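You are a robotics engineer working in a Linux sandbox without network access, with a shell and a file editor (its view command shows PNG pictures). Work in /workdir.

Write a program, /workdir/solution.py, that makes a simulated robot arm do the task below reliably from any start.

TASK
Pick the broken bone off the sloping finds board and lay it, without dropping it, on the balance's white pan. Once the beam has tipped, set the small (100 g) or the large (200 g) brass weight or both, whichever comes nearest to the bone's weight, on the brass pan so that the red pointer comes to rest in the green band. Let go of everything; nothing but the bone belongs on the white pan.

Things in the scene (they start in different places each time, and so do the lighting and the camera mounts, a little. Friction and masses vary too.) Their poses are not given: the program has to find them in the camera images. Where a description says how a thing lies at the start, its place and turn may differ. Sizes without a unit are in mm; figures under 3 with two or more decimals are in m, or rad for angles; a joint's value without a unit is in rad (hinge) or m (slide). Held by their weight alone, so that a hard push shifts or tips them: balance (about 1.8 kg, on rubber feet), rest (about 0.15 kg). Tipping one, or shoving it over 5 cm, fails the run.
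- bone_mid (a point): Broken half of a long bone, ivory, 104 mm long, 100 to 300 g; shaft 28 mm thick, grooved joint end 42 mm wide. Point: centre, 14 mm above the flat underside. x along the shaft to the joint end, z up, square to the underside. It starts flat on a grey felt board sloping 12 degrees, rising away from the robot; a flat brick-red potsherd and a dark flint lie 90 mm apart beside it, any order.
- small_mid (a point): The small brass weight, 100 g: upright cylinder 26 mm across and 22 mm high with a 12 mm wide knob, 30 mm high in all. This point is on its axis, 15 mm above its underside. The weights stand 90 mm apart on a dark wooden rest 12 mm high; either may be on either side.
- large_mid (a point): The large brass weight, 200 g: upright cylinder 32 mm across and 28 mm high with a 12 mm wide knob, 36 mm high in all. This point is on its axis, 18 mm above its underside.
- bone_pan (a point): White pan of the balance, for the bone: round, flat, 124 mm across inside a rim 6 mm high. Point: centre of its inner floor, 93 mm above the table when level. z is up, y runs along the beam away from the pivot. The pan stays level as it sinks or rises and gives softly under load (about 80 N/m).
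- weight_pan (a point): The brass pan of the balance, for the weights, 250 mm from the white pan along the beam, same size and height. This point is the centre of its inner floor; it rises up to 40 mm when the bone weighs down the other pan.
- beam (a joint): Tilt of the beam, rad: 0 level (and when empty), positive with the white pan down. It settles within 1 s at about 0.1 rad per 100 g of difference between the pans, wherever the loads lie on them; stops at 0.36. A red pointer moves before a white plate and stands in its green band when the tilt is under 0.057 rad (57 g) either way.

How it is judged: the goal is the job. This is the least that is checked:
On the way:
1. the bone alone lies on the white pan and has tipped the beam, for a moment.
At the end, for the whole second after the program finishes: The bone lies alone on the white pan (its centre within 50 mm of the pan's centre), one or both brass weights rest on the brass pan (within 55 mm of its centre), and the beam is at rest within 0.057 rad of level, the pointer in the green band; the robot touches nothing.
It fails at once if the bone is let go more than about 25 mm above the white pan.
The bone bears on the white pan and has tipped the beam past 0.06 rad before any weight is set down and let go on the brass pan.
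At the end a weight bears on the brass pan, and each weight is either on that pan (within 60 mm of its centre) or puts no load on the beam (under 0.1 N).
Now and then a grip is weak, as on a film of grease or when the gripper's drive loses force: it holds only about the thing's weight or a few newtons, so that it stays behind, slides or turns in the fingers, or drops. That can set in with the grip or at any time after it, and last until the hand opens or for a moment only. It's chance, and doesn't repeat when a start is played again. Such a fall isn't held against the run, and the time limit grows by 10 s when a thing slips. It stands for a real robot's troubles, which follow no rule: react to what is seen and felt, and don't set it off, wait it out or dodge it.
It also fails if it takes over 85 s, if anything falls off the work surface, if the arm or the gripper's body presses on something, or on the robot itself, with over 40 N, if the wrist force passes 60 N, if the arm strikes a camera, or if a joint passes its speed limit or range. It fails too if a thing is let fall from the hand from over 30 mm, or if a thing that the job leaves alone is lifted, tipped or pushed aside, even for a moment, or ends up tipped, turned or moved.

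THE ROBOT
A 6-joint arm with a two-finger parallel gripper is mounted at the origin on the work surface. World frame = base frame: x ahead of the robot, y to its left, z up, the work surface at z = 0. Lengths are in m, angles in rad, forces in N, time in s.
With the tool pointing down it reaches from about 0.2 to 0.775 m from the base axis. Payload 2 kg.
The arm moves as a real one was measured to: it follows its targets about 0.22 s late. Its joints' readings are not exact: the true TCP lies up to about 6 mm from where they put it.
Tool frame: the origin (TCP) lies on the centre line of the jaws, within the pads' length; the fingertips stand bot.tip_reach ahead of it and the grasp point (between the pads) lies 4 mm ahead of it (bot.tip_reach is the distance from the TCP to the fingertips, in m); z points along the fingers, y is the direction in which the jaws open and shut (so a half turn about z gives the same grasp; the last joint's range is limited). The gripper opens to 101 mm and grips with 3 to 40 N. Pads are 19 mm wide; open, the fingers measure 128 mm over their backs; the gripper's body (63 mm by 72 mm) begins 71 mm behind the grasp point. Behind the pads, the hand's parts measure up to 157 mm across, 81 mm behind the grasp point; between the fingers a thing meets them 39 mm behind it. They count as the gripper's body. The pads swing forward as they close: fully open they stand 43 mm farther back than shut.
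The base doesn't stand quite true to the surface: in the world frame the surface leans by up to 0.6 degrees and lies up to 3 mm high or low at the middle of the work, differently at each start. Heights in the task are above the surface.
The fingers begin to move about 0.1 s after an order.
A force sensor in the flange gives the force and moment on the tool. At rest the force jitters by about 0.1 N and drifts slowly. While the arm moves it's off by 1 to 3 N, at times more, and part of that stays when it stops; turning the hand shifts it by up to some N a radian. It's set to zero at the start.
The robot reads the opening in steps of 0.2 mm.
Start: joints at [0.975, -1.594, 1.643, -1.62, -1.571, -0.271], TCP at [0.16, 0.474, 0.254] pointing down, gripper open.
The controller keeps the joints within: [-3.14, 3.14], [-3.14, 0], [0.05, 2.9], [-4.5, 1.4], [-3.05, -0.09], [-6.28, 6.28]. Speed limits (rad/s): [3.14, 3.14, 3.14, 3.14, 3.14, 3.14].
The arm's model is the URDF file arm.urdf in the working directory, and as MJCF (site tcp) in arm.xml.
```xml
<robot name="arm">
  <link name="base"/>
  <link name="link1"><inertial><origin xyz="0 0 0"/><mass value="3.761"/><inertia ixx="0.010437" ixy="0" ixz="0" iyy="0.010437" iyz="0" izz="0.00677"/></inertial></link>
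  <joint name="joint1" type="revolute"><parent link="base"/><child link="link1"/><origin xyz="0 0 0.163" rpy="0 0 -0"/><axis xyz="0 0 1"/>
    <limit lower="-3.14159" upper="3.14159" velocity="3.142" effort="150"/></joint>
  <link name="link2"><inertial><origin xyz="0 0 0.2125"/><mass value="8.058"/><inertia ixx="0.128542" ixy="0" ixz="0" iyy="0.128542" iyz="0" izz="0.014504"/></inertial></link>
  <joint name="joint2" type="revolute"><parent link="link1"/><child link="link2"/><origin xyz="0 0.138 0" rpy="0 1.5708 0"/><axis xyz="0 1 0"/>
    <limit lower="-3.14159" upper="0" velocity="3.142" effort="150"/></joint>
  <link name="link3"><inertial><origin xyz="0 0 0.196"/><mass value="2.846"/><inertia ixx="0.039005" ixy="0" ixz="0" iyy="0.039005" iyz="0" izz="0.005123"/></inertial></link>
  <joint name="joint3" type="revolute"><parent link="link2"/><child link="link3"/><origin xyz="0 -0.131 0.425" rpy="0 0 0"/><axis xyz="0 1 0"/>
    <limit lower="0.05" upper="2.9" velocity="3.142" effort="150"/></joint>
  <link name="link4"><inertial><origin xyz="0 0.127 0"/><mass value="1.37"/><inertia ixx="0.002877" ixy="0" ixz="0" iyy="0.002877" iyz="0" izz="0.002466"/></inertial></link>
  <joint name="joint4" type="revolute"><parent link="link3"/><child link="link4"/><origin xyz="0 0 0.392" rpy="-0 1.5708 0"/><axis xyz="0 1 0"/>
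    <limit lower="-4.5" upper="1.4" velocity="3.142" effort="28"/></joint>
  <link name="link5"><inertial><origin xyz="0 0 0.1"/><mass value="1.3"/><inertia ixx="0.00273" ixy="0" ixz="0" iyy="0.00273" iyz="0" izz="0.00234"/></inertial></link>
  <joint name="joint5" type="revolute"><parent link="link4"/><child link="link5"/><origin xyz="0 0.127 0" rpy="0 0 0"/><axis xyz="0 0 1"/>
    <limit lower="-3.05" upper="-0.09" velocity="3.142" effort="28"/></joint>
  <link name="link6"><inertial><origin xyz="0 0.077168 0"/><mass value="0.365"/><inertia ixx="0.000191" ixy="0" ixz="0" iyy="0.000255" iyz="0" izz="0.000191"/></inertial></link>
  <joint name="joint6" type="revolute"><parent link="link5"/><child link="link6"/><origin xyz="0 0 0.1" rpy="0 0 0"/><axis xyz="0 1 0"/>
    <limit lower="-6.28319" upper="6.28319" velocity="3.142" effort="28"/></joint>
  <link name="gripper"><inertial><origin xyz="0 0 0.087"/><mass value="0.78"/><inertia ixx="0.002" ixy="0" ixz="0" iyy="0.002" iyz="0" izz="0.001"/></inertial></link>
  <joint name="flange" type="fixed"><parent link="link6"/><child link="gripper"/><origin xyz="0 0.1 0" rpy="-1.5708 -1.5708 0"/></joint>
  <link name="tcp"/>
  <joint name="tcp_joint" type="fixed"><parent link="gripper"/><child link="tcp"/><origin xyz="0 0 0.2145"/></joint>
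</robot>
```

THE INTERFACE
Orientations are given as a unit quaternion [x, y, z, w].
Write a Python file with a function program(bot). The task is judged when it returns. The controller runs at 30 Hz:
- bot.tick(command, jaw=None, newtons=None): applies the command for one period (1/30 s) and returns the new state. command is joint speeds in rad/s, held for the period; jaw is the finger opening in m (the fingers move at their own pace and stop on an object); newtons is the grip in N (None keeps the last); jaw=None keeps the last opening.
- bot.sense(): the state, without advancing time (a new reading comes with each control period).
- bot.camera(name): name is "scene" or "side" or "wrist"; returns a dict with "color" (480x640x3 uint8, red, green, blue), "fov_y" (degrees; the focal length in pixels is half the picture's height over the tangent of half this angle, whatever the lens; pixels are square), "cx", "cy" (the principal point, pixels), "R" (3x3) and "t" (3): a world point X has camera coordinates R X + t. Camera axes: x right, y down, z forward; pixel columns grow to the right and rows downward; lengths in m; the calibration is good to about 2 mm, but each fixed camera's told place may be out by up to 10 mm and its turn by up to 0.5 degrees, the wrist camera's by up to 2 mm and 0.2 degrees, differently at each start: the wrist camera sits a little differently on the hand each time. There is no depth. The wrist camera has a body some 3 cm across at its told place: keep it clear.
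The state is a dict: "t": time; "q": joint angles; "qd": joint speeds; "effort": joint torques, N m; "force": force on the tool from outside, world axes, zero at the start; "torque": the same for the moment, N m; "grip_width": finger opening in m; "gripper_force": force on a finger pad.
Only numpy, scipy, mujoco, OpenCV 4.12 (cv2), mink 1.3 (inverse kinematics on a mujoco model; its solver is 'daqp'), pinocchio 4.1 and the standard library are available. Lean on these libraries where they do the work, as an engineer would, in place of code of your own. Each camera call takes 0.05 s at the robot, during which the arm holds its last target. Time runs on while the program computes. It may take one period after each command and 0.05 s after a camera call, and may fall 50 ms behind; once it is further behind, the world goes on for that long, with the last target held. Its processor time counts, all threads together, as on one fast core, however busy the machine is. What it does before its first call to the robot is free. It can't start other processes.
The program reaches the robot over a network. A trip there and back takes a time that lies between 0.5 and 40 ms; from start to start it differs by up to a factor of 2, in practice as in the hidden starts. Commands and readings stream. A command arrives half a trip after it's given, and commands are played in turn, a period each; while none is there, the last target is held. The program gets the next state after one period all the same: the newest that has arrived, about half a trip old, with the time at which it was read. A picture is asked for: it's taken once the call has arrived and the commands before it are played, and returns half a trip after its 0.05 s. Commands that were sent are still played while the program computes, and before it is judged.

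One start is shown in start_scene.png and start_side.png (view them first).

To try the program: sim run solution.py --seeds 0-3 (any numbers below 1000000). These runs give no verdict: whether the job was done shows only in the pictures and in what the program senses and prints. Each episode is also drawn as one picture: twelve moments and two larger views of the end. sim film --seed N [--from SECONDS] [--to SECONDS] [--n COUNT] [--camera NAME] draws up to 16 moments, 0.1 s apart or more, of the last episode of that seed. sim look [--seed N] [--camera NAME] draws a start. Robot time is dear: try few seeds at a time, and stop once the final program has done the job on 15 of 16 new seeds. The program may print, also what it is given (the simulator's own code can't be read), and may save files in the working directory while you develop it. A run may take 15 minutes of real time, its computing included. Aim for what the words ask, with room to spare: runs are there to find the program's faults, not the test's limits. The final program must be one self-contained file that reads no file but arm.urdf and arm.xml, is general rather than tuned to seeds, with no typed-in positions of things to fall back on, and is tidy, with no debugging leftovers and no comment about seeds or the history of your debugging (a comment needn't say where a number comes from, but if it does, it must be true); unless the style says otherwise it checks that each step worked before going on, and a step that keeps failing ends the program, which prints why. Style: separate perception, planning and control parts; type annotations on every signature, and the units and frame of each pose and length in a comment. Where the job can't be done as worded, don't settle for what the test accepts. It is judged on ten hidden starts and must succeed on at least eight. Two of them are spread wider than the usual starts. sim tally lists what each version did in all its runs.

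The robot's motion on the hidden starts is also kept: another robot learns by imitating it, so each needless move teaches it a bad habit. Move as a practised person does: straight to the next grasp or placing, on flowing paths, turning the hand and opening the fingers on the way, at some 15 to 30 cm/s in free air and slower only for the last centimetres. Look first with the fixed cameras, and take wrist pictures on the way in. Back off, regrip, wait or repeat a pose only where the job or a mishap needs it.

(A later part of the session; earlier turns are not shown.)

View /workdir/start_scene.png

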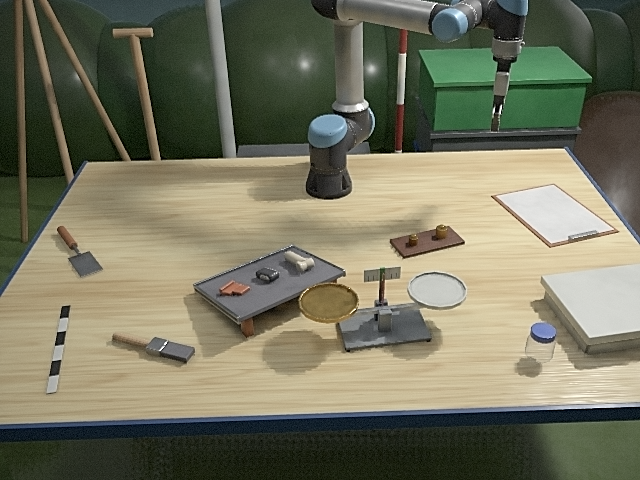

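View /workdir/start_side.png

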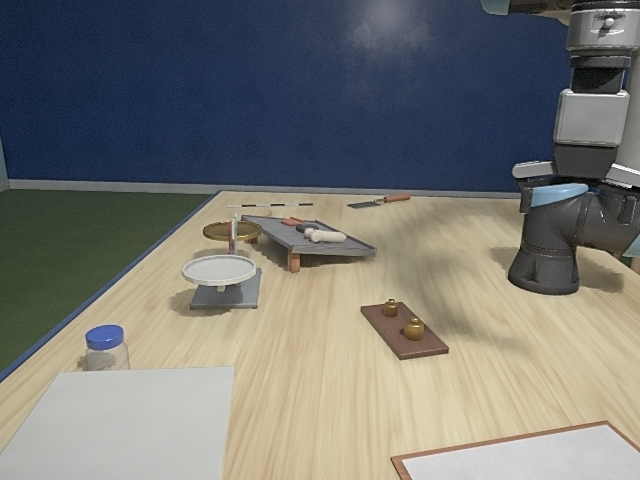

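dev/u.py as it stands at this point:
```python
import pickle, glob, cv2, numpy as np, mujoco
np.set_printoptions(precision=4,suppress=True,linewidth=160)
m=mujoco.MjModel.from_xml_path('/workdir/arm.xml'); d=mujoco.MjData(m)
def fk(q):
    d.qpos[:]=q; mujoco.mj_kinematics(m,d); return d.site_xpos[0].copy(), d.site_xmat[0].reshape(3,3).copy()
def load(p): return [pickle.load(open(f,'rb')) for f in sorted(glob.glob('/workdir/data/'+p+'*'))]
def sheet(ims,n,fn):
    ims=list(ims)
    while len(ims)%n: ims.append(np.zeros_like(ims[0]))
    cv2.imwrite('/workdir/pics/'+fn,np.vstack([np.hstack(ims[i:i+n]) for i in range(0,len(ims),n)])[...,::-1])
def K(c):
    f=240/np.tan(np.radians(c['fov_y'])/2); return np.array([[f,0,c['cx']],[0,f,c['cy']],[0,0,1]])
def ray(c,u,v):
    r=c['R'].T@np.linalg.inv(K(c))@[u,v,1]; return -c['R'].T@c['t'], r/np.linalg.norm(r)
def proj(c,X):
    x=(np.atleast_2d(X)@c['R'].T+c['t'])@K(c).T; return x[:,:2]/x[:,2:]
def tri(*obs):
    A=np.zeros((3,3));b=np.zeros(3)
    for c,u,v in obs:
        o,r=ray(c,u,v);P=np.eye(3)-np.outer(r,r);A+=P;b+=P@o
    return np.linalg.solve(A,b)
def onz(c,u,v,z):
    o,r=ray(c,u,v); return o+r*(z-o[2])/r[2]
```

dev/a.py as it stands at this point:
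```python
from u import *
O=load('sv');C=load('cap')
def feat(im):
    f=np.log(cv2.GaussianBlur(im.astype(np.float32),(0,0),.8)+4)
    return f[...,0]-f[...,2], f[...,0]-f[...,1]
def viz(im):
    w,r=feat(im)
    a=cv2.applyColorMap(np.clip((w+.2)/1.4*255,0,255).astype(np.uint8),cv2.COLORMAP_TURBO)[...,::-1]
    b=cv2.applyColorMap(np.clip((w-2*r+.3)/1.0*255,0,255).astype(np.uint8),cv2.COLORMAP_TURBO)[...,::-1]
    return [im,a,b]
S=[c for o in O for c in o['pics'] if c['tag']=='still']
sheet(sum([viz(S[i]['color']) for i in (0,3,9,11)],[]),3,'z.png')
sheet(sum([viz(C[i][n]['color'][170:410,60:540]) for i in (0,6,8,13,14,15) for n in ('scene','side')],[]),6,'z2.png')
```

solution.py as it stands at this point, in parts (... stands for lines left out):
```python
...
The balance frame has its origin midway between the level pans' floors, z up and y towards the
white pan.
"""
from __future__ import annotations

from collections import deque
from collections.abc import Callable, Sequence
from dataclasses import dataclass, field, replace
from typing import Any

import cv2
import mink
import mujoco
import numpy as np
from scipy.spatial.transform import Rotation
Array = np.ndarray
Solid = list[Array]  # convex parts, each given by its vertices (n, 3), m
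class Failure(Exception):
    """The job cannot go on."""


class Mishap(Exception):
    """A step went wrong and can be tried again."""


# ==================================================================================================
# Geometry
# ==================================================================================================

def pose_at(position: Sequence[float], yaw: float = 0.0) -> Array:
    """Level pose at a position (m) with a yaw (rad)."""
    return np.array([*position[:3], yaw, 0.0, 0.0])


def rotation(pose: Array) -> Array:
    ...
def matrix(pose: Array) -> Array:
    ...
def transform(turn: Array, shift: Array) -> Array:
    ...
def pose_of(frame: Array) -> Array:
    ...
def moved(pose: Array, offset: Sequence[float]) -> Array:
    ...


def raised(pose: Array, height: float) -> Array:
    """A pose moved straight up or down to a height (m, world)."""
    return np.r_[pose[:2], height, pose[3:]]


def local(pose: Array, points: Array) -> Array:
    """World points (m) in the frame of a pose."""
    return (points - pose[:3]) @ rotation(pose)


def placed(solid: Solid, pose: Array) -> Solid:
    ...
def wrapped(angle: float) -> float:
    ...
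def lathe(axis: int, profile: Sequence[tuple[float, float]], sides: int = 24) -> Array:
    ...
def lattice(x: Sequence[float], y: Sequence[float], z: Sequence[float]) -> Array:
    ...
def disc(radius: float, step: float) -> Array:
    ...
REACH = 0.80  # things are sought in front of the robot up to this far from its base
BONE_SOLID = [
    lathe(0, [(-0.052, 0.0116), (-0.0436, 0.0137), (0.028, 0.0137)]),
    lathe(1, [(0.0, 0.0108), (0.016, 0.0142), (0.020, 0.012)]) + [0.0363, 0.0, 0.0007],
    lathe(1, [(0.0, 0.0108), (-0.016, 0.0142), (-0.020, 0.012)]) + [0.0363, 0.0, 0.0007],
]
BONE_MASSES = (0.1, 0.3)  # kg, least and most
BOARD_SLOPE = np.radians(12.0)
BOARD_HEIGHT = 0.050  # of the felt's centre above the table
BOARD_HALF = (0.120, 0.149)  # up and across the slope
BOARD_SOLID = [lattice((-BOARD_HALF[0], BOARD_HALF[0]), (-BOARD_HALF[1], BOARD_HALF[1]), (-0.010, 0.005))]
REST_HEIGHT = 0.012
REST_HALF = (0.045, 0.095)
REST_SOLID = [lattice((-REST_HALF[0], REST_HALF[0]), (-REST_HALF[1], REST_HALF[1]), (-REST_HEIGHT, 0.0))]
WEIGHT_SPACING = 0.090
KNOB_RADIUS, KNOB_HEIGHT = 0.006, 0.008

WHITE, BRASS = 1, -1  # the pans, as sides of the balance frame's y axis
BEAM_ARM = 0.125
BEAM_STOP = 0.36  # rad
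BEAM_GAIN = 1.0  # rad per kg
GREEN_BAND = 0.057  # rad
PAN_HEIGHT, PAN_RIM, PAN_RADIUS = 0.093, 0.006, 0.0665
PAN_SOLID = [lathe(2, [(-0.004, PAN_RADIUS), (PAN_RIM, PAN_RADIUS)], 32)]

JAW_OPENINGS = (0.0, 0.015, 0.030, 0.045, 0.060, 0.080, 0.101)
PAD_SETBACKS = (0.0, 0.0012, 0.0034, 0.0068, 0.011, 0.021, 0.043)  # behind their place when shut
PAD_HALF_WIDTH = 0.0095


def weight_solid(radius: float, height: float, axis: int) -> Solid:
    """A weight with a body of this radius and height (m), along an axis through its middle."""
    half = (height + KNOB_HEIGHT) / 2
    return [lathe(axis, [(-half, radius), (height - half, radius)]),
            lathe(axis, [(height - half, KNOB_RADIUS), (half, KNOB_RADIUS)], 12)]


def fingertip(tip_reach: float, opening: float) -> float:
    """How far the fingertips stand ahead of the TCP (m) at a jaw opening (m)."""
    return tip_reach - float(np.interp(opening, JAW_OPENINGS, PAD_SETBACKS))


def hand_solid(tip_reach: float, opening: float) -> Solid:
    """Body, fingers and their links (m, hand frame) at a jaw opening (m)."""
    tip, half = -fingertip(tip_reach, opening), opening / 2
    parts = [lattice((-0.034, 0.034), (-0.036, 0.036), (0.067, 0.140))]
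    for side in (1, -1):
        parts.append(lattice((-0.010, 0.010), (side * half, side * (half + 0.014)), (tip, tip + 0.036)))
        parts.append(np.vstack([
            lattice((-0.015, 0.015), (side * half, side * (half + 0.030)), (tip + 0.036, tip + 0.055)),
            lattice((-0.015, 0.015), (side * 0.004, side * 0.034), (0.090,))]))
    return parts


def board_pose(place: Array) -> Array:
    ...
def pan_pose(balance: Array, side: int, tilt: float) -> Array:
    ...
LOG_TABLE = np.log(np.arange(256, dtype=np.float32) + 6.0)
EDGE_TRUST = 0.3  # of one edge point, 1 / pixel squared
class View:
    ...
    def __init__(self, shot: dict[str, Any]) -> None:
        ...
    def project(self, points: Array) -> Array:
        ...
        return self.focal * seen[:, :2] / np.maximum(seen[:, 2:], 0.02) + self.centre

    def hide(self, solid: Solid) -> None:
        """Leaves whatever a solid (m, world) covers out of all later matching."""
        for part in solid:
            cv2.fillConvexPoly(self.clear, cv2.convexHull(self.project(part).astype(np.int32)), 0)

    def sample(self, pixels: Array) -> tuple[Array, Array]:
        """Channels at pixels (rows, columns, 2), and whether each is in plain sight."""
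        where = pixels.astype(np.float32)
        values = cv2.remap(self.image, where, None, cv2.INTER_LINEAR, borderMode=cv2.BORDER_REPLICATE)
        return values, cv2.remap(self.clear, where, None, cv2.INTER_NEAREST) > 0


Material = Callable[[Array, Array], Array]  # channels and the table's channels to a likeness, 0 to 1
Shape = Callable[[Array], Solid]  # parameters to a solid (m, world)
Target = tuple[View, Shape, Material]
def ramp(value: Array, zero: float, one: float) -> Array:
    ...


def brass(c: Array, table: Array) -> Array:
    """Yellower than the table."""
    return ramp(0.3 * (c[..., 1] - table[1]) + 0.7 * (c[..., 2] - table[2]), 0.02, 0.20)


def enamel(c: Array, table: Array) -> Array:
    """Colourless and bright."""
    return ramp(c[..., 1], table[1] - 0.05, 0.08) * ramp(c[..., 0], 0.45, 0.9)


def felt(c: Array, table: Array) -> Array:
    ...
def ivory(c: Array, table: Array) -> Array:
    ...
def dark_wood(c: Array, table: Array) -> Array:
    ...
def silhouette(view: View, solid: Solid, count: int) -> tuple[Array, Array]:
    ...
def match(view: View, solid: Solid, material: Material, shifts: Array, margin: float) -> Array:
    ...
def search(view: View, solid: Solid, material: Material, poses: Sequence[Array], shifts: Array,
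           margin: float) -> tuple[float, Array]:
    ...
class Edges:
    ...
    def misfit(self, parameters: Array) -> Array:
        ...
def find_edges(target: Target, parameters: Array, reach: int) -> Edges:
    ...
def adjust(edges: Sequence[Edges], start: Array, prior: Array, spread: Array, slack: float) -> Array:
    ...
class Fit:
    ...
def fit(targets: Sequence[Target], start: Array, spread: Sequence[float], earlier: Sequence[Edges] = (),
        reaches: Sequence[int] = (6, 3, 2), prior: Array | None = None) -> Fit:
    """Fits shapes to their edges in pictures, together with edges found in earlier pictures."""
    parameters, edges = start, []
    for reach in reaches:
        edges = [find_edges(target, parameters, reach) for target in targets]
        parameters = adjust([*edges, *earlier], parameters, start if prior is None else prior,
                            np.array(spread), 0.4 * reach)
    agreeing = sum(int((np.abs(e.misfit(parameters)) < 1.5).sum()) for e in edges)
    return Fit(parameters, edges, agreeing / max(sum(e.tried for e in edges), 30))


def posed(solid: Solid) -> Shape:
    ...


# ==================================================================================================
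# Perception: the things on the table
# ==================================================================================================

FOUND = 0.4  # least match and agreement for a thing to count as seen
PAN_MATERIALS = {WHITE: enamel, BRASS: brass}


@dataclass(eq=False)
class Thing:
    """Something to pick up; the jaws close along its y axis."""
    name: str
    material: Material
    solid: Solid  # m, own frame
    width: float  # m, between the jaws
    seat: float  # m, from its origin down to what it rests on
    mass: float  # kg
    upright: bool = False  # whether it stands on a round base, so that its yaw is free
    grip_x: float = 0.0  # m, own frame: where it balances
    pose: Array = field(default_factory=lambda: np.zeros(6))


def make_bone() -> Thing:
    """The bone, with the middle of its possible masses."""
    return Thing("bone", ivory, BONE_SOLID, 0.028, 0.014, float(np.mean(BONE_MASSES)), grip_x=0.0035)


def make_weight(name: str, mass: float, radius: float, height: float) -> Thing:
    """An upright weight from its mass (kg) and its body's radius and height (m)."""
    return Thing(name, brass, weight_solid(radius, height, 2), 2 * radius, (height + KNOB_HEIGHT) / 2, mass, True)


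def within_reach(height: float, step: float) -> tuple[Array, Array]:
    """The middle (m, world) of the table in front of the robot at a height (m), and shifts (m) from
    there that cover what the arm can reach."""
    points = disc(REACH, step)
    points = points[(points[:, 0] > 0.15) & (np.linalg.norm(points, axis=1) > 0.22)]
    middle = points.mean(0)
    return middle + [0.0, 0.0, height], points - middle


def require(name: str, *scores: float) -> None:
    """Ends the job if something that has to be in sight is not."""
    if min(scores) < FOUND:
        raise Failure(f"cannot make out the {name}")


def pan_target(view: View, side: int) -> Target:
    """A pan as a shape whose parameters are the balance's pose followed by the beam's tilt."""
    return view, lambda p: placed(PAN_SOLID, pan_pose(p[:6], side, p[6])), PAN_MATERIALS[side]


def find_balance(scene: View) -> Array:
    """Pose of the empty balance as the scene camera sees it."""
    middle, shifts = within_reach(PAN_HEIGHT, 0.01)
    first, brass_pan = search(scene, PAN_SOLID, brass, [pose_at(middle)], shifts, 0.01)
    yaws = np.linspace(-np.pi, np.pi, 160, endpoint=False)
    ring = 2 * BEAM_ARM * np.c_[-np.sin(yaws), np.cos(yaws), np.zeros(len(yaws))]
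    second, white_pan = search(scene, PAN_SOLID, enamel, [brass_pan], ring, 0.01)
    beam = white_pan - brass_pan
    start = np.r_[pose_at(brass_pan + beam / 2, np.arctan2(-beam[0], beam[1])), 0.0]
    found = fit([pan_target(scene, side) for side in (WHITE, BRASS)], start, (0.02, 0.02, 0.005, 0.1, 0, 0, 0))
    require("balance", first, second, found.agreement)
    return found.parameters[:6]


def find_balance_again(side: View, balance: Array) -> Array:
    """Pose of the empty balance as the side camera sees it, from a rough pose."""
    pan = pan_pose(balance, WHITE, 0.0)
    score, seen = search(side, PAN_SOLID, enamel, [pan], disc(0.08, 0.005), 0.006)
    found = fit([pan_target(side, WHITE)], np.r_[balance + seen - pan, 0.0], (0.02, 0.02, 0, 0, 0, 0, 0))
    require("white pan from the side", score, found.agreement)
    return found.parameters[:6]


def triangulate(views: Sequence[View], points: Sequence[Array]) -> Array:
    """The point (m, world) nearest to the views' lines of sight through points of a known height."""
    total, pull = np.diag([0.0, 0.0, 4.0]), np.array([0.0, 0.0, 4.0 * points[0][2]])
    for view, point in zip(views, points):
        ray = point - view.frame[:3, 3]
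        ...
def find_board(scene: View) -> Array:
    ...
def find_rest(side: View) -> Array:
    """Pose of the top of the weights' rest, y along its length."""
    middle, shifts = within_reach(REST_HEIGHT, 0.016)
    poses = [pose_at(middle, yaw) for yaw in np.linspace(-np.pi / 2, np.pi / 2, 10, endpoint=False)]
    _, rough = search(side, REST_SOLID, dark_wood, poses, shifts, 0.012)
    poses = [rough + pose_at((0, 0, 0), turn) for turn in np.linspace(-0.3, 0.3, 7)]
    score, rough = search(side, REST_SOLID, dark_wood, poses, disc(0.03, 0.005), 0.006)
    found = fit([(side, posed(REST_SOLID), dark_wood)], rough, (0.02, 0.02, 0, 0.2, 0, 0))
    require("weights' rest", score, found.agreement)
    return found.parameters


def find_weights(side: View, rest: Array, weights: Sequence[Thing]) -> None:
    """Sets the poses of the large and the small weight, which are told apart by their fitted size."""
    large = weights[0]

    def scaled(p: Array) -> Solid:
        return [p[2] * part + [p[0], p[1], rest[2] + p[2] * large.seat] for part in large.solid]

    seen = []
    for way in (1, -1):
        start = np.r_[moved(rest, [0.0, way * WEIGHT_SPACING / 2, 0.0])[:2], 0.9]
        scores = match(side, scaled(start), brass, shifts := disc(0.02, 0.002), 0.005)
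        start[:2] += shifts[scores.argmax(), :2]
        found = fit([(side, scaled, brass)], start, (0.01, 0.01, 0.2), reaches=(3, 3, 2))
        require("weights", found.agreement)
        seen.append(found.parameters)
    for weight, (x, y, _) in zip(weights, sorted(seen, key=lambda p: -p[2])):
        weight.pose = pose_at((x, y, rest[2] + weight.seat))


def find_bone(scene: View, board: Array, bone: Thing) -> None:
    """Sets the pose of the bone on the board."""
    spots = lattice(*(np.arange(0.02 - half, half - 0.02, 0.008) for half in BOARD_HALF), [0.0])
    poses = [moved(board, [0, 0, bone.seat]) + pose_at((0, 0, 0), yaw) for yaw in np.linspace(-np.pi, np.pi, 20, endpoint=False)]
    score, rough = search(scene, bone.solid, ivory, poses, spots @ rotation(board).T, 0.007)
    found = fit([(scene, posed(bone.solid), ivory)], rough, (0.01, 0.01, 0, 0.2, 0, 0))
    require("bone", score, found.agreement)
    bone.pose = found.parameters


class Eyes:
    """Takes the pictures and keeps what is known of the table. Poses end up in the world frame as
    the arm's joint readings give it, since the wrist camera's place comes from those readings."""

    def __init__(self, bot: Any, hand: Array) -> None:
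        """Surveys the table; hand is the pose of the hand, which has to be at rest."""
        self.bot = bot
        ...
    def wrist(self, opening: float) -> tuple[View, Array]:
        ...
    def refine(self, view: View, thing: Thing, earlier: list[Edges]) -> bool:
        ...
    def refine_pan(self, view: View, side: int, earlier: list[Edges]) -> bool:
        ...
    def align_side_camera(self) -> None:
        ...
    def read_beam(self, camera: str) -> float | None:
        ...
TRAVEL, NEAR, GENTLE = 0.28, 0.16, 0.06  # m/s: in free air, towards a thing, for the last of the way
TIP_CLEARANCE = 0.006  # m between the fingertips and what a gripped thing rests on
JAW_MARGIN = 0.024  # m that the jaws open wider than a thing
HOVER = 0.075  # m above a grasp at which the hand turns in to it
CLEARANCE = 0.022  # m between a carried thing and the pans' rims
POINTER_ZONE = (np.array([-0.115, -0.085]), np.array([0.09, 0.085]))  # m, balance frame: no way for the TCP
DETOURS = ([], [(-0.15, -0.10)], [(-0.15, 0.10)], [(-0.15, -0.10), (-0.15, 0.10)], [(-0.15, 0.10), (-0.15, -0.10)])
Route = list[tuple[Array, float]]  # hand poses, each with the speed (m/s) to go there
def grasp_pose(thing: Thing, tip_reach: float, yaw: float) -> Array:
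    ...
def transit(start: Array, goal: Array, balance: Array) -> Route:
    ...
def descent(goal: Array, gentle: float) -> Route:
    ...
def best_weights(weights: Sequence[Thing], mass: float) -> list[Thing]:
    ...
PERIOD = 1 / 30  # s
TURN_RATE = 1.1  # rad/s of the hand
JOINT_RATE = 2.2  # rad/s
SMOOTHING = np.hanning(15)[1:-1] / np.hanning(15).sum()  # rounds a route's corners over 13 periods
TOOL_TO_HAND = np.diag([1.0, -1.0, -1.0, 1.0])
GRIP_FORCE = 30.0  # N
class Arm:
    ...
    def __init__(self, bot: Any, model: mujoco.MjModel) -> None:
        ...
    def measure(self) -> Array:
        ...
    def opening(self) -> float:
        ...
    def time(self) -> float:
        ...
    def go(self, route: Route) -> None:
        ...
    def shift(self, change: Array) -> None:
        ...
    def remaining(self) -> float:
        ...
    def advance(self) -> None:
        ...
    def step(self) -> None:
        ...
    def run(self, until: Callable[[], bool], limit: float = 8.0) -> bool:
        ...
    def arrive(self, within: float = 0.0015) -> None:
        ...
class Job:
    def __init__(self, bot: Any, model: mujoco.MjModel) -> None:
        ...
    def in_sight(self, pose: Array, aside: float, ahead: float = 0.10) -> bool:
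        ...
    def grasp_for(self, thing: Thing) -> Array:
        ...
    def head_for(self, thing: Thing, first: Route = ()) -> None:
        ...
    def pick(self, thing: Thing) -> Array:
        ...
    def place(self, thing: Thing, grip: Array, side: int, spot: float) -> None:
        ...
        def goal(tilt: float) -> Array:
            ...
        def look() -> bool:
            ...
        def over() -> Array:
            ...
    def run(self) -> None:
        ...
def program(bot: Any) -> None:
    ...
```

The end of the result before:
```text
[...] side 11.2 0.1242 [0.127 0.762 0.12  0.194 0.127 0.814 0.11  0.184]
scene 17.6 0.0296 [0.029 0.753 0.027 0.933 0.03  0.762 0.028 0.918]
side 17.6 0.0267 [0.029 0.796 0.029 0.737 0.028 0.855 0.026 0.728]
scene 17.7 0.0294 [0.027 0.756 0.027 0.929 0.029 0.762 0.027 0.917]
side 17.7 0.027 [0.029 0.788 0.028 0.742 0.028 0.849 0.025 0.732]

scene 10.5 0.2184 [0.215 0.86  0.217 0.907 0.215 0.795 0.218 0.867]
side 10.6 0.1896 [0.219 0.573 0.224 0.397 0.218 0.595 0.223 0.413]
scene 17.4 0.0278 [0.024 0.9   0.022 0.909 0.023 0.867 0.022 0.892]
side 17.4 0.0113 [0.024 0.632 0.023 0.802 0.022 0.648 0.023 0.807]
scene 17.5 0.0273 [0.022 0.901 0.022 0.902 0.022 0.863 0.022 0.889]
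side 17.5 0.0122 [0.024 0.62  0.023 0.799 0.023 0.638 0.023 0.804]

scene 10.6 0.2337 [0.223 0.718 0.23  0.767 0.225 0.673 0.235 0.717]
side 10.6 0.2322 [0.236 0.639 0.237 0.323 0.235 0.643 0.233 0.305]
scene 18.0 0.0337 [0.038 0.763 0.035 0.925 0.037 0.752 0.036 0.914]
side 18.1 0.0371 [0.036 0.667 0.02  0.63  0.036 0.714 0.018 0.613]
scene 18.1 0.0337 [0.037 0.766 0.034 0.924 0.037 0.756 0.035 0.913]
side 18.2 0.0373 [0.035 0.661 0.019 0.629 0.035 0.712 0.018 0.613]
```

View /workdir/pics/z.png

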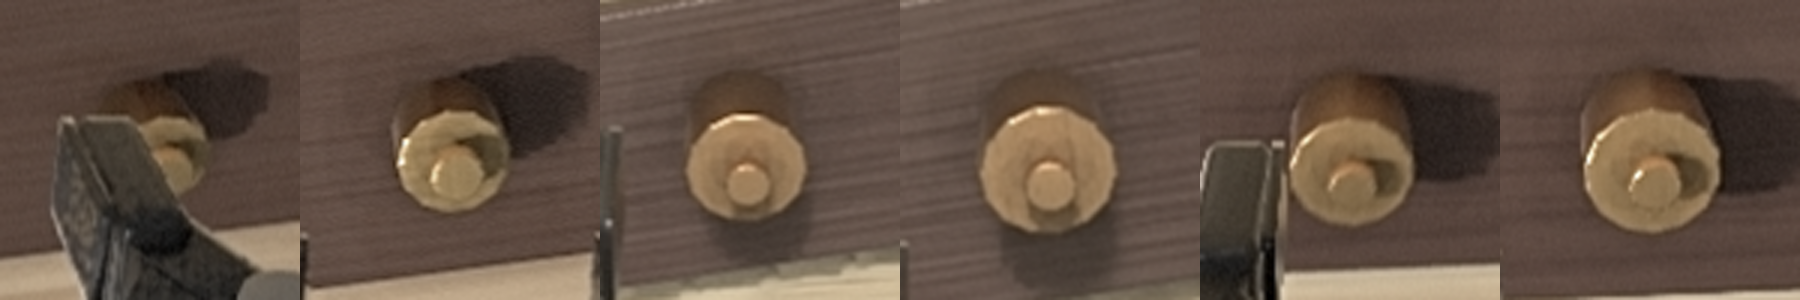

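```bash
cd /workdir; cat > dev/a.py <<'E'
import sys; sys.path.insert(0,'/workdir')
from u import *
import solution as S
O=load('sv')
St=[c for c in O[1]['pics'] if c['tag']=='still']
b=S.pose_at((.669,.1145,0),-.07)
print(S.local(b,tri((St[2],536,35),(St[3],275,34))), S.local(b,onz(St[3],82,15,.014)), S.local(b,onz(St[2],536,34,.014)),S.local(b,onz(St[2],501,166,.014)))
St=[c for c in O[0]['pics'] if c['tag']=='still']
b=S.pose_at((.579,.2075,0),-.18)
print(S.local(b,tri((St[2],245,105),(St[3],17,105))),S.local(b,tri((St[2],440,138),(St[3],222,137))),S.local(b,onz(St[1],173,47,.014)),S.local(b,np.array([[0.5668,0.2517,0.1642],[0.5519,0.1684,0.1603]])))
E
python dev/a.py
python - <<'E'
s=open('solution.py').read()
def rep(a,b):
    global s
    assert s.count(a)==1,(s.count(a),a); s=s.replace(a,b)
rep('''BEAM_GAIN = 1.0  # rad per kg
''','''BEAM_GAIN = 0.99  # tangent of the tilt per kg of difference between the pans
''')
rep('''PAN_SOLID = [lathe(2, [(-0.004, PAN_RADIUS), (PAN_RIM, PAN_RADIUS)], 32)]
''','''PAN_SOLID = [lathe(2, [(-0.004, PAN_RADIUS), (PAN_RIM, PAN_RADIUS)], 32)]
PAN_RIM_POINTS = lathe(2, [(PAN_RIM, r) for r in np.linspace(0.056, PAN_RADIUS, 7)] + [(0.0, 0.064), (0.003, 0.064)], 100)
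BASE_HEIGHT, BASE_HALF = 0.014, (0.060, 0.100)  # the balance's foot plate
''')
rep('''    parts = [lattice((-0.034, 0.034), (-0.036, 0.036), (0.067, 0.140))]''','''    parts = [np.vstack([lattice((-0.012, 0.012), (-0.020, 0.020), (0.080,)),
                        lattice((-0.034, 0.034), (-0.034, 0.034), (0.100, 0.130))])]''')
rep('''            lattice((-0.015, 0.015), (side * half, side * (half + 0.030)), (tip + 0.036, tip + 0.055)),
            lattice((-0.015, 0.015), (side * 0.004, side * 0.034), (0.090,))]))''','''            lattice((-0.011, 0.011), (side * half, side * (half + 0.028)), (tip + 0.039, tip + 0.055)),
            lattice((-0.011, 0.011), (side * 0.005, side * 0.034), (0.090,))]))''')
rep('''def enamel(''','''def lit_brass(c: Array, table: Array) -> Array:
    """Brass that faces up; a weight's side mirrors the dark rest."""
    return ramp(c[..., 2] - table[2], -0.04, 0.10) * ramp(c[..., 0], 0.35, 0.75)


def enamel(''')
rep('''    def sample(self''','''    def detail(self) -> Array:
        """The fine pattern of light and dark, whatever the exposure."""
        light = np.log(self.image[..., 0] + 0.05)
        return np.tanh(10 * (cv2.GaussianBlur(light, (0, 0), 0.7) - cv2.GaussianBlur(light, (0, 0), 2.0)))

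    def sample(self''')
rep('''    parameters, edges = start, []''','''    parameters, edges = start, []''')
rep(''',
        reaches: Sequence[int] = (6, 3, 2), prior: Array | None = None) -> Fit:
    """Fits shapes to their edges in pictures, together with edges found in earlier pictures."""''',''',
        reaches: Sequence[int] = (6, 3, 2)) -> Fit:
    """Fits shapes to their edges in pictures, together with edges found in earlier pictures; spread
    says how far each parameter may be from its start."""''')
rep('''parameters, start if prior is None else prior,
                            np.array(spread), 0.4 * reach)''','''parameters, start, np.array(spread), 0.4 * reach)''')
rep('from dataclasses import dataclass, field, replace','from dataclasses import dataclass, field')
rep('''    found = fit([pan_target(side, WHITE)], np.r_[balance + seen - pan, 0.0], (0.02, 0.02, 0, 0, 0, 0, 0))''','''    found = fit([pan_target(side, WHITE)], np.r_[balance + seen - pan, 0.0], (0.02, 0.02, 0, 0, 0, 0, 0))''')
rep("(0.02, 0.02, 0.005, 0.1, 0, 0, 0))","(0.02, 0.02, 0, 0.1, 0, 0, 0))")
a=s.index('@dataclass(eq=False)\nclass Thing'); b=s.index('def within_reach')
s=s[:a]+'''@dataclass(eq=False)
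class Thing:
    """Something to pick up; the jaws close along its y axis."""
    name: str
    material: Material
    solid: Solid  # m, own frame
    width: float  # m, between the jaws
    seat: float  # m, from its origin down to what it rests on
    mass: float  # kg
    grip_x: float = 0.0  # m, own frame: where it balances
    upright: bool = False  # it stands on a round base, so its yaw is free
    fallen: bool = False  # it may lie any way
    pan: int = 0  # the pan it is on, if any
    pose: Array = field(default_factory=lambda: np.zeros(6))

    def appearance(self) -> tuple[Solid, Material]:
        """What of it (m, own frame) stands out best in a wrist picture."""
        return self.solid, self.material


@dataclass(eq=False)
class Weight(Thing):
    """A brass weight, upright or on its side."""
    height: float = 0.0  # m, of the body without the knob

    def stand(self, upright: bool) -> None:
        """Sets the shape for standing upright or for lying along x."""
        half, axis = (self.height + KNOB_HEIGHT) / 2, 2 if upright else 0
        self.upright, self.seat = upright, half if upright else self.width / 2
        self.solid = [lathe(axis, [(-half, self.width / 2), (self.height - half, self.width / 2)]),
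                      lathe(axis, [(self.height - half, KNOB_RADIUS), (half, KNOB_RADIUS)], 12)]
        self.grip_x = 0.0 if upright else -KNOB_HEIGHT / 2

    def appearance(self) -> tuple[Solid, Material]:
        """The top of the body (m, own frame) while the weight is known to be upright."""
        if self.fallen:
            return self.solid, self.material
        return [lathe(2, [(self.height - self.seat, self.width / 2 - 0.0005)])], lit_brass


def make_bone() -> Thing:
    """The bone, with the middle of its possible masses."""
    return Thing("bone", ivory, BONE_SOLID, 0.028, 0.014, float(np.mean(BONE_MASSES)), grip_x=0.0035)


def make_weight(name: str, mass: float, width: float, height: float) -> Weight:
    """An upright weight from its mass (kg) and its body's width and height (m)."""
    weight = Weight(name, brass, [], width, 0.0, mass, height=height)
    weight.stand(True)
    return weight


@dataclass
class Surface:
    """A flat place other than the table on which a thing can come to lie."""
    pose: Array  # of its centre
    half: tuple[float, float]  # m, along its x and y
    pan: int = 0

    def holds(self, points: Array) -> Array:
        """Whether world points (n, 3), m, are over it."""
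        share = np.abs(local(self.pose, points)[:, :2]) / self.half
        return np.linalg.norm(share, 2 if self.pan else np.inf, axis=1) < 1


'''+s[b:]
a=s.index('def weight_solid'); b=s.index('def fingertip'); s=s[:a]+s[b:]
rep("weights: Sequence[Thing]) -> None:\n    \"\"\"Sets the poses of the large","weights: Sequence[Weight]) -> None:\n    \"\"\"Sets the poses of the large")
rep('''    poses = [moved(board, [0, 0, bone.seat]) + pose_at((0, 0, 0), yaw) for yaw in np.linspace(-np.pi, np.pi, 20, endpoint=False)]
''','''    poses = turned(moved(board, [0, 0, bone.seat]), ALL_ROUND)
''')
rep('''    poses = [rough + pose_at((0, 0, 0), turn) for turn in np.linspace(-0.3, 0.3, 7)]
''','''    poses = turned(rough, np.linspace(-0.3, 0.3, 7))
''')
rep('''def local(''','''def turned(pose: Array, angles: Sequence[float]) -> list[Array]:
    """A pose turned about its own z axis by each of the angles (rad)."""
    return [pose + pose_at((0.0, 0.0, 0.0), angle) for angle in angles]


def pitched(frame: Array, angle: float) -> Array:
    """A homogeneous transform (m) turned by an angle (rad) about its own y axis."""
    return frame @ matrix(np.array([0.0, 0.0, 0.0, 0.0, 0.0, angle]))


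def local(''')
rep('''PAN_MATERIALS = {''','''ALL_ROUND = np.linspace(-np.pi, np.pi, 20, endpoint=False)  # rad
PAN_MATERIALS = {''')
a=s.index('class Eyes:')
s=s[:a]+'''def find_in_hand(view: View, hand: Array, thing: Thing, grip: Array) -> Array:
    """The hand's transform (m) in the frame of the long thing it holds, which may have slid or
    turned between the pads since it was grip; hand is the hand's pose in the wrist picture."""
    held = np.linalg.inv(grip)

    def in_hand(p: Array) -> Array:
        return matrix(pose_at((p[0], 0.0, p[1]))) @ pitched(held, p[2])

    def shape(p: Array) -> Solid:
        return placed(thing.solid, pose_of(matrix(hand) @ in_hand(p)))

    target, spread = (view, shape, thing.material), (0.005, 0.002, 0.08)
    found = fit([target], np.zeros(3), spread)
    if found.agreement < 0.6:
        slides = lattice(np.arange(-0.03, 0.031, 0.003), [0.0], np.arange(-0.015, 0.004, 0.003))
        pitches = np.arange(-1.6, 1.61, 0.1)
        scores = np.array([match(view, shape(np.array([0.0, 0.0, pitch])), thing.material,
                                 slides @ rotation(hand).T, 0.003) for pitch in pitches])
        i, j = np.unravel_index(scores.argmax(), scores.shape)
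        other = fit([target], np.array([slides[j, 0], slides[j, 2], pitches[i]]), spread)
        found = max(found, other, key=lambda option: option.agreement)
    slight = abs(found.parameters[2]) < 0.12 and np.abs(found.parameters[:2]).max() < 0.005
    return grip if slight or found.agreement < FOUND else np.linalg.inv(in_hand(found.parameters))


def find_lying(view: View, thing: Thing, surfaces: Sequence[Surface], table: Array, radius: float,
               step: float) -> tuple[float, Array, int]:
    """Match, pose and pan of a thing on a surface, or on the table within a radius (m) of the pose
    table, sought in steps of step (m)."""
    turns = [0.0] if thing.upright else ALL_ROUND
    options = []
    for surface in [None, *surfaces]:
        centre = table if surface is None else surface.pose
        shifts = disc(radius if surface is None else float(np.hypot(*surface.half)), step) @ rotation(centre).T
        if surface is not None:
            shifts = shifts[surface.holds(centre[:3] + shifts)]
        _, rough = search(view, thing.solid, thing.material, turned(moved(centre, [0, 0, thing.seat]), turns),
                          shifts, 0.007)
        near = [0.0] if thing.upright else np.r_[np.linspace(-0.3, 0.3, 5), np.pi + np.linspace(-0.3, 0.3, 5)]
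        score, pose = search(view, thing.solid, thing.material, turned(rough, near),
                             disc(0.012, 0.002) @ rotation(centre).T, 0.005)
        if surface is None:
            options.append((score, pose, 0))
        elif surface.holds(pose[None, :3])[0] and score > max(FOUND, 0.7 * options[0][0]):
            options.append((score, pose, surface.pan))
    return max(options[1:] or options, key=lambda option: option[0])


class Gauge:
    """Reads the beam's tilt in a fixed camera from how far the pans' rims have moved."""

    def __init__(self, empty: View, balance: Array, sides: Sequence[int]) -> None:
        """balance is the pose of the empty balance as the view shows it."""
        self.balance, self.sides = balance, sides
        self.patterns = [self.rim(empty, side, np.zeros(1))[0][0] for side in sides]

    def rim(self, view: View, side: int, tilts: Array) -> tuple[Array, Array]:
        """The pattern where a pan's rim would be at each of the tilts (rad), and its pixels."""
        points = np.vstack([placed([PAN_RIM_POINTS], pan_pose(self.balance, side, tilt))[0] for tilt in tilts])
        pixels = np.float32(view.project(points)).reshape(len(tilts), -1, 2)
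        return cv2.remap(view.detail(), pixels, None, cv2.INTER_CUBIC), pixels

    def read(self, view: View) -> float | None:
        """The tilt (rad), or None if the pans cannot be made out."""
        tilts = np.linspace(-BEAM_STOP, BEAM_STOP, 49)
        rough = np.mean([match(view, placed(PAN_SOLID, self.balance), PAN_MATERIALS[side],
                               np.array([(pan_pose(self.balance, side, t) - self.balance)[:3] for t in tilts]), 0.005)
                         for side in self.sides], axis=0)
        tilts = tilts[rough.argmax()] + np.linspace(-0.04, 0.04, 81)
        likeness = []
        for side, pattern in zip(self.sides, self.patterns):
            now, pixels = self.rim(view, side, tilts)
            clear = view.sample(pixels[40:41])[1][0]
            likeness.append(np.corrcoef(pattern[clear], now[:, clear])[0, 1:] if clear.sum() > 100 else 0 * tilts)
        score = np.mean(np.maximum(likeness, 0.0) ** 2, axis=0)
        return float(tilts[score.argmax()]) if rough.max() > 0.3 and score.max() > 0.15 else None


class Eyes:
    """Takes the pictures and keeps what is known of the table. Poses end up in the world frame as
    the arm's joint readings give it, since the wrist camera's place comes from those readings."""

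    def __init__(self, bot: Any, hand: Array) -> None:
        """Surveys the table; hand is the pose of the hand, which has to be at rest."""
        self.bot = bot
        scene, side, wrist = (View(bot.camera(name)) for name in ("scene", "side", "wrist"))
        self.mount = np.linalg.inv(wrist.frame) @ matrix(hand)  # hand frame to wrist camera, m
        by_scene = find_balance(scene)
        by_side = find_balance_again(side, by_scene)
        self.gauges = {"scene": Gauge(scene, by_scene, (WHITE, BRASS)), "side": Gauge(side, by_side, (WHITE,))}
        pans = [pan_pose(seen, WHITE, 0.0)[:3] for seen in (by_scene, by_side)]
        self.balance = raised(by_scene + pose_at(triangulate((scene, side), pans) - pans[0]), PAN_HEIGHT)
        self.tilt = 0.0  # rad
        self.board, self.rest = find_board(scene), find_rest(side)
        self.bone = make_bone()
        self.weights = [make_weight("large weight", 0.2, 0.032, 0.028), make_weight("small weight", 0.1, 0.026, 0.022)]
        self.things: list[Thing] = [self.bone, *self.weights]
        find_bone(scene, self.board, self.bone)
        find_weights(side, self.rest, self.weights)
        self.rest_aligned = False

    def set_tilt(self, tilt: float) -> None:
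        """Takes note of the beam's tilt (rad); what lies on the pans goes with them."""
        for thing in self.things:
            thing.pose = thing.pose + pan_pose(self.balance, thing.pan, tilt) - pan_pose(self.balance, thing.pan, self.tilt)
        self.tilt = tilt

    def error(self, camera: str) -> Array:
        """What has to be added (m, world) to a place near the balance seen by a fixed camera."""
        return (self.balance - self.gauges[camera].balance)[:3]

    def wrist(self, opening: float) -> tuple[View, Array]:
        """A wrist picture without the hand, whose jaws stand at opening (m), and the hand's pose in it."""
        view = View(self.bot.camera("wrist"))
        hand = pose_of(view.frame @ self.mount)
        view.hide(placed(hand_solid(self.bot.tip_reach, opening), hand))
        return view, hand

    def refine(self, view: View, thing: Thing, earlier: list[Edges], least: float = FOUND) -> bool:
        """Corrects a thing's pose from a wrist picture, if at least that share of its silhouette
        agrees, and adds its edges to those from earlier pictures."""
        (solid, material), start = thing.appearance(), thing.pose
        if not earlier:
            score, start = search(view, solid, material, turned(start, [0.0] if thing.upright else [-0.25, 0.0, 0.25]),
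                                  disc(0.052, 0.004) @ rotation(start).T, 0.004)
            if score < FOUND:
                return False
        spread = [0.02, 0.02, 0, 0 if thing.upright else 0.2, 0, 0]
        if thing is self.bone:
            spread[2], spread[4:] = (0.008, [0.05, 0.05]) if thing.fallen else (0.004, [0, 0])
        found = fit([(view, posed(solid), material)], start, spread, earlier)
        if found.agreement < least:
            return False
        thing.pose = found.parameters
        earlier += found.edges
        return True

    def refine_pan(self, view: View, side: int, earlier: list[Edges]) -> bool:
        """Corrects the balance's place from a wrist picture of one pan, as refine does."""
        start = self.balance
        if not earlier:
            pan = pan_pose(start, side, self.tilt)
            score, seen = search(view, PAN_SOLID, PAN_MATERIALS[side], [pan], disc(0.04, 0.004), 0.005)
            if score < 0.75 * FOUND:
                return False
            start = start + seen - pan
        found = fit([pan_target(view, side)], np.r_[start, self.tilt], (0.02, 0.02, 0.002, 0, 0, 0, 0), earlier)
        if found.agreement < FOUND:
            return False
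        self.balance = found.parameters[:6]
        earlier += found.edges
        return True

    def align_rest(self) -> None:
        """Corrects the rest and the weights, once, by the side camera's error at the white pan."""
        if not self.rest_aligned:
            self.rest, self.rest_aligned = self.rest + pose_at(self.error("side")), True
            for weight in self.weights:
                weight.pose = weight.pose + pose_at(self.error("side"))

    def read_beam(self, camera: str) -> float | None:
        """The beam's tilt (rad) as a fixed camera shows it, if it does."""
        view = View(self.bot.camera(camera))
        for thing in self.things:
            if thing.pan:
                view.hide(placed([1.2 * part for part in thing.solid], thing.pose - pose_at(self.error(camera))))
        return self.gauges[camera].read(view)

    def surfaces(self) -> list[Surface]:
        """The raised places on the table."""
        return [Surface(self.board, BOARD_HALF), Surface(self.rest, REST_HALF),
                Surface(moved(self.balance, [0.0, 0.0, BASE_HEIGHT - PAN_HEIGHT]), BASE_HALF),
                *(Surface(pan_pose(self.balance, side, self.tilt), (PAN_RADIUS, PAN_RADIUS), side)
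                  for side in (WHITE, BRASS) if side * self.tilt > 0.05 or side == WHITE)]

    def find_fallen(self, thing: Thing, camera: str, hand: Array, opening: float) -> bool:
        """Seeks a thing that may lie anywhere in a camera's picture; hand is the hand's pose and
        opening (m) that of its jaws."""
        if camera == "wrist":
            view, error, radius, step = self.wrist(opening)[0], np.zeros(6), 0.25, 0.006
        else:
            view, error, radius, step = View(self.bot.camera(camera)), pose_at(self.error(camera)), 0.5, 0.008
            view.hide(placed(hand_solid(self.bot.tip_reach, opening), hand - error))
        for other in self.things:
            if other is not thing:
                view.hide(placed([1.3 * part for part in other.solid], other.pose - error))
        if thing.material is brass:
            view.hide(placed([1.08 * part for part in PAN_SOLID], pan_pose(self.balance, BRASS, self.tilt) - error))
        surfaces = [Surface(surface.pose - error, surface.half, surface.pan) for surface in self.surfaces()]
        table = pose_at([*hand[:2], self.balance[2] - PAN_HEIGHT]) - error
        options = []
        for upright in (True, False) if isinstance(thing, Weight) else (False,):
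            if isinstance(thing, Weight):
                thing.stand(upright)
            options.append((*find_lying(view, thing, surfaces, table, radius, step), upright))
        score, pose, pan, upright = max(options, key=lambda option: option[0])
        if isinstance(thing, Weight):
            thing.stand(upright)
        thing.fallen = True
        if score >= FOUND:
            thing.pose, thing.pan = pose + error, pan
        return score >= FOUND


# ==================================================================================================
# Planning
# ==================================================================================================

TRAVEL, NEAR, GENTLE = 0.28, 0.16, 0.07  # m/s: in free air, close to things, for the last of the way
TIP_CLEARANCE = 0.006  # m between the fingertips and what a gripped thing rests on
JAW_MARGIN = 0.024  # m that the jaws open wider than a thing
HOVER = 0.085  # m from a grasp at which the hand turns in to it
CLEARANCE = 0.028  # m between a carried thing and the pans' rims
MOST_LEAN = 0.5  # rad that the hand leans to set down a thing that has turned in it
POINTER_ZONE = (np.array([-0.115, -0.085]), np.array([0.09, 0.085]))  # m, balance frame: barred to the TCP
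CORNERS = ((-0.15, -0.10), (-0.15, 0.10))  # m, balance frame: the way round that zone
POINTER_HALF = np.array([0.030, 0.046, 0.072])  # m, balance frame: box about the posts, pointer and plate
WEIGHT_GAP = 0.042  # m between the axes of two weights on the pan

Route = list[tuple[Array, float]]  # hand poses, each with the speed (m/s) to go there


def grasp_pose(thing: Thing, tip_reach: float, yaw: float, lean: float) -> Array:
    """Hand pose that grips a thing with a yaw as near to yaw (rad) as it allows, leaning back from
    square to its underside by lean (rad)."""
    pose = moved(thing.pose, [thing.grip_x, 0.0, TIP_CLEARANCE - thing.seat + PAD_HALF_WIDTH * np.sin(lean)])
    pose[3] = yaw if thing.upright else yaw + wrapped(2 * (pose[3] - yaw)) / 2
    back = -(thing.seat - TIP_CLEARANCE - PAD_HALF_WIDTH * np.sin(lean)) * np.tan(lean)
    frame = pitched(matrix(moved(pose, [-back, 0.0, 0.0])), -lean)
    return moved(pose_of(frame), [0.0, 0.0, fingertip(tip_reach, thing.width)])


def room(grasp: Array, thing: Thing, eyes: Eyes) -> float:
    """Least distance (m) from the hand, on its way in to a grasp, to the balance and other things."""
    half = (thing.width + JAW_MARGIN) / 2
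    balls = np.array([[0, side * (half + out), z, r] for side in (1, -1)
                      for out, z, r in ((0.007, -0.004, 0.010), (0.007, 0.015, 0.011), (0.012, 0.04, 0.018))]
                     + [[0, 0, z, 0.045] for z in (0.10, 0.15, 0.20)]
                     + [[*np.linalg.inv(eyes.mount)[:3, 3], 0.018]])  # m, hand frame: centres and radii
    steps = np.linspace(0.0, HOVER, 6)
    points = np.vstack([placed([balls[:, :3]], moved(grasp, [0, 0, step]))[0] for step in steps])

    def from_drum(centre: Array, radius: float, half_height: float) -> Array:
        offset = points - centre[:3]
        out = np.c_[np.linalg.norm(offset[:, :2], axis=1) - radius, np.abs(offset[:, 2]) - half_height]
        return np.linalg.norm(np.maximum(out, 0.0), axis=1)

    gaps = [np.linalg.norm(np.maximum(np.abs(local(eyes.balance, points)) - POINTER_HALF, 0.0), axis=1)]
    gaps += [from_drum(pan_pose(eyes.balance, side, eyes.tilt), PAN_RADIUS, PAN_RIM)
             for side in (WHITE, BRASS) if side != thing.pan]
    gaps += [from_drum(other.pose, other.width / 2, other.seat) for other in eyes.things if other is not thing]
    return float((np.min(gaps, axis=0) - np.tile(balls[:, 3], len(steps))).min())


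def choose_grasp(thing: Thing, eyes: Eyes, tip_reach: float) -> tuple[float, float]:
    """Yaw and lean (rad) of the plainest grasp that keeps the hand clear of everything else."""
    usual = eyes.balance[3] if thing.upright else np.arctan2(thing.pose[1], thing.pose[0])
    for lean in (0.0, 0.35, 0.6):
        for turn in (0.0, 0.5, -0.5, 1.0, -1.0, 1.5, -1.5):
            if room(grasp_pose(thing, tip_reach, usual + turn, lean), thing, eyes) > 0.003:
                return usual + turn, lean
    raise Failure(f"there is no room for the hand at the {thing.name}")


def release_pose(thing: Thing, grip: Array, spot: Array) -> tuple[Array, float]:
    """Hand pose that sets a thing, held with the hand at the transform grip (m) in its frame, on
    the pose spot of a surface; and by how much (rad) the thing is then still out of level."""
    frames = [matrix(pose) @ grip for pose in turned(spot, (0.0, np.pi))]
    frame = max(frames, key=lambda option: option[:3, 1] @ rotation(spot)[:, 1])
    up = rotation(spot).T @ frame[:3, 2]
    lean = float(np.arctan2(up[0], up[2]))
    excess = lean - float(np.clip(lean, -MOST_LEAN, 0.4 * MOST_LEAN if lean > 0 and excess_limited(spot) else MOST_LEAN))
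    frame = pitched(frame, -excess)
    seated = pose_of(frame @ np.linalg.inv(grip))
    lowest = local(spot, np.vstack(placed(thing.solid, seated)))[:, 2].min()
    return pose_of(frame) + pose_at(spot[:3] - seated[:3] + rotation(spot) @ [0, 0, local(spot, seated[:3])[2] - lowest]), abs(excess)


def excess_limited(spot: Array) -> bool:
    """Whether a place is so far out that the arm cannot lean the hand further outward there."""
    return bool(np.hypot(*spot[:2]) > 0.66)


def transit(start: Array, goal: Array, balance: Array) -> Route:
    """Shortest way between two hand poses that keeps to the robot's side of the pointer's plate."""
    options = []
    for detour in ((), CORNERS[:1], CORNERS[1:], CORNERS, CORNERS[::-1]):
        points = np.array([local(balance, start[:3])[:2], *detour, local(balance, goal[:3])[:2]])
        path = np.linspace(points[:-1], points[1:], 30)
        barred = ((path > POINTER_ZONE[0]) & (path < POINTER_ZONE[1])).all(axis=2)
        legs = np.linalg.norm(np.diff(points, axis=0), axis=1) + 1e-6
        options.append((float(legs @ (1 + 100 * barred.mean(0))), detour, np.cumsum(legs)))
    _, detour, along = min(options, key=lambda option: option[0])
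    route = []
    for corner, share in zip(detour, along / along[-1]):
        pose = start + share * (goal - start)
        pose[:2] = moved(balance, [*corner, 0.0])[:2]
        route.append((pose, TRAVEL))
    return [*route, (goal, TRAVEL)]


def towards(start: Array, goal: Array, distance: float) -> Array:
    """The pose a level distance (m) from one pose towards another, at most halfway."""
    return start + (goal - start) * min(0.5, distance / (np.linalg.norm((goal - start)[:2]) + 1e-6))


def reach_route(start: Array, grasp: Array, balance: Array) -> Route:
    """Way of the empty hand from a pose in free air to a grasp."""
    hover = moved(grasp, [0, 0, HOVER])
    return [*transit(start, hover, balance), (moved(grasp, [0, 0, 0.012]), NEAR), (grasp, GENTLE)]


def carry_route(start: Array, touch: Array, end: Array, height: float, balance: Array) -> Route:
    """Way from a grasp, with the TCP at a height (m, world), to where the load touches down and on
    to where its support has given way under it."""
    rise = max(height - start[2], CLEARANCE)
    lifted = moved(start, [0, 0, min(rise, max(0.045, 0.55 * rise)) / rotation(start)[2, 2]])
    top, over = raised(lifted, start[2] + rise), raised(touch, max(height, touch[2] + CLEARANCE))
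    *way, _ = transit(top, over, balance)
    poses = [top, *(pose for pose, _ in way), over]
    return [(moved(start, [0, 0, 0.006]), GENTLE), (lifted, 0.8 * TRAVEL),
            (towards(top, poses[1], top[2] - lifted[2]), TRAVEL), *way,
            (towards(over, poses[-2], 0.04), TRAVEL), (over - pose_at((0, 0, 0.008)), NEAR),
            (touch + pose_at((0, 0, 0.008)), 0.75 * NEAR), (end, GENTLE)]


def best_weights(weights: Sequence[Weight], mass: float) -> list[Weight]:
    """The weight, or both, that comes nearest to a mass (kg). Weights already on the brass pan
    are kept as long as others would be nearer by less than the beam can be read."""
    on_pan = [weight for weight in weights if weight.pan == BRASS]
    choices = [[weights[0]], [weights[1]], list(weights)]
    return min(choices, key=lambda choice: abs(sum(w.mass for w in choice) - mass) - 0.005 * (choice == on_pan))


def weight_offset(weight: Weight, wanted: Sequence[Weight], pan: Array) -> float:
    """Where along the x axis (m) of the brass pan, at the pose pan, a weight is to stand."""
    other = next((w for w in wanted if w is not weight), None)
    if other is None:
        return 0.0
    if other.pan != BRASS:
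        return WEIGHT_GAP / 2
    x = local(pan, other.pose[:3])[0]
    gap = WEIGHT_GAP + (0.02 if other.fallen else 0.0)
    return float(np.clip(x - gap if x > -0.005 else x + gap, -WEIGHT_GAP, WEIGHT_GAP))


# ==================================================================================================
# Control
# ==================================================================================================

PERIOD = 1 / 30  # s
TURN_RATE = 1.1  # rad/s of the hand
JOINT_RATE = 2.2  # rad/s
SMOOTHING = np.hanning(15)[1:-1] / np.hanning(15).sum()  # rounds a route's corners over 13 periods
TOOL_TO_HAND = np.diag([1.0, -1.0, -1.0, 1.0])
GRIP_FORCE = 25.0  # N
BUMP_FORCE = 10.0  # N of sudden change that is taken for a collision


class Arm:
    """Follows routes. A lead pose runs along the route and the arm is sent to a moving average of
    it, so that a route can be changed on the way without a stop."""

    def __init__(self, bot: Any, model: mujoco.MjModel) -> None:
        self.bot, self.state = bot, bot.sense()
        self.sent, self.sensed = (mink.Configuration(model, np.array(self.state["q"])) for _ in range(2))
        self.task = mink.FrameTask("tcp", "site", position_cost=1.0, orientation_cost=0.5)
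        self.limits = [mink.ConfigurationLimit(model)]
        self.pose = self.lead = self.measure()  # of the hand: as read, and where the route has got to
        self.trail = deque([self.pose] * len(SMOOTHING), maxlen=len(SMOOTHING))  # of lead poses
        self.route: Route = []
        self.jaw: float | None = None  # m, as ordered
        self.forces = deque([np.array(self.state["force"])], maxlen=30)  # N, world, the last second's

    def measure(self) -> Array:
        """Pose of the hand according to the newest joint readings."""
        self.sensed.update(np.array(self.state["q"]))
        return pose_of(self.sensed.get_transform_frame_to_world("tcp", "site").as_matrix() @ TOOL_TO_HAND)

    @property
    def opening(self) -> float:
        """Distance between the pads, m."""
        return float(self.state["grip_width"])

    @property
    def squeeze(self) -> float:
        """Force on a pad, N."""
        return float(self.state["gripper_force"])

    @property
    def time(self) -> float:
        """Time of the newest reading, s."""
        return float(self.state["t"])

    def load(self) -> float:
        """Mean downward force on the hand over the last second, N, with the sensor's offset."""
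        return -float(np.mean(self.forces, axis=0)[2])

    def bumped(self) -> bool:
        """Whether the force on the hand has just jumped."""
        return bool(np.linalg.norm(self.forces[-1] - np.median(self.forces, axis=0)) > BUMP_FORCE)

    def go(self, route: Route) -> None:
        """Replaces the rest of the route."""
        self.route = list(route)

    def shift(self, change: Array) -> None:
        """Moves the lead and the rest of the route by a difference of poses."""
        self.lead = self.lead + change
        self.route = [(pose + change, speed) for pose, speed in self.route]

    def brake(self) -> None:
        """Drops the route and comes smoothly to a stop."""
        passed = list(self.trail)[:len(SMOOTHING) // 2 + 1]
        self.route, self.lead = [], passed[-1]
        self.trail.extend(passed + [self.lead] * (len(SMOOTHING) - len(passed)))

    def recoil(self) -> None:
        """Drops the route and backs off a little at once."""
        self.route, self.lead = [], moved(self.pose, [0.0, 0.0, 0.004])
        self.trail.extend([self.lead] * len(SMOOTHING))

    def remaining(self) -> float:
        """Distance (m) from the hand to the end of its route, a radian counting as 0.1 m."""
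        gap = (self.route[-1][0] if self.route else self.lead) - self.pose
        return float(np.linalg.norm(gap[:3]) + 0.1 * np.linalg.norm(gap[3:]))

    def advance(self) -> None:
        """Moves the lead one period along the route."""
        left = PERIOD
        while self.route and left > 0:
            goal, speed = self.route[0]
            gap = goal - self.lead
            needed = max(np.linalg.norm(gap[:3]) / speed, np.linalg.norm(gap[3:]) / TURN_RATE)
            self.lead = self.lead + gap * left / needed if needed > left else self.route.pop(0)[0]
            left -= needed
        self.trail.append(self.lead)

    def step(self) -> None:
        """Runs one control period."""
        self.advance()
        self.task.set_target(mink.SE3.from_matrix(matrix(SMOOTHING @ np.array(self.trail)) @ TOOL_TO_HAND))
        speeds = mink.solve_ik(self.sent, [self.task], PERIOD, "daqp", damping=1e-4, limits=self.limits)
        speeds = speeds / max(1.0, np.abs(speeds).max() / JOINT_RATE)
        self.sent.integrate_inplace(speeds, PERIOD)
        self.state = self.bot.tick(speeds, self.jaw, GRIP_FORCE)
        self.pose = self.measure()
        self.forces.append(np.array(self.state["force"]))

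    def run(self, until: Callable[[], bool], limit: float) -> bool:
        """Runs until a condition holds or for limit seconds, and says whether it holds."""
        end = self.time + limit
        while not until():
            if self.time >= end:
                return False
            self.step()
        return True

    def wait(self, until: float) -> None:
        """Runs until a time (s)."""
        self.run(lambda: False, until - self.time)

    def travel(self, within: float, until: Callable[[], bool] = lambda: False, holding: Thing | None = None) -> None:
        """Follows the route until a condition holds or its end is within a distance (m), watching
        for collisions and for the loss of what the hand is holding."""

        def done() -> bool:
            if holding is not None and self.opening < 0.7 * holding.width:
                self.brake()
                raise Mishap(f"the {holding.name} slipped out of the fingers")
            if self.remaining() > 0.003 and self.squeeze_settled(holding) and self.bumped():
                self.recoil()
                raise Bump("the hand ran into something")
            return until() or (not self.route and self.remaining() < within) or (within > 0.02 > 0 and self.remaining() < within)

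        if not self.run(done, 10.0):
            raise Failure("the arm cannot reach its goal")

    def squeeze_settled(self, holding: Thing | None) -> bool:
        return holding is None or len(self.forces) > 15


# ==================================================================================================
# The job
# ==================================================================================================
'''
rep('''# ==================================================================================================
# Geometry''','''class Bump(Mishap):
    """The hand has met something in its way."""


# ==================================================================================================
# Geometry''')
open('solution.py','w').write(s)
E
```

```text
[ 0.0597 -0.0818  0.0343] [0.0641 0.0963 0.014 ] [ 0.0622 -0.092   0.014 ] [-0.0624 -0.0948  0.014 ]
[0.066  0.1008 0.0125] [ 0.0701 -0.1038  0.0096] [-0.0633  0.1017  0.014 ] [[-0.0199  0.0413  0.1642]
 [-0.0197 -0.0433  0.1603]]
```

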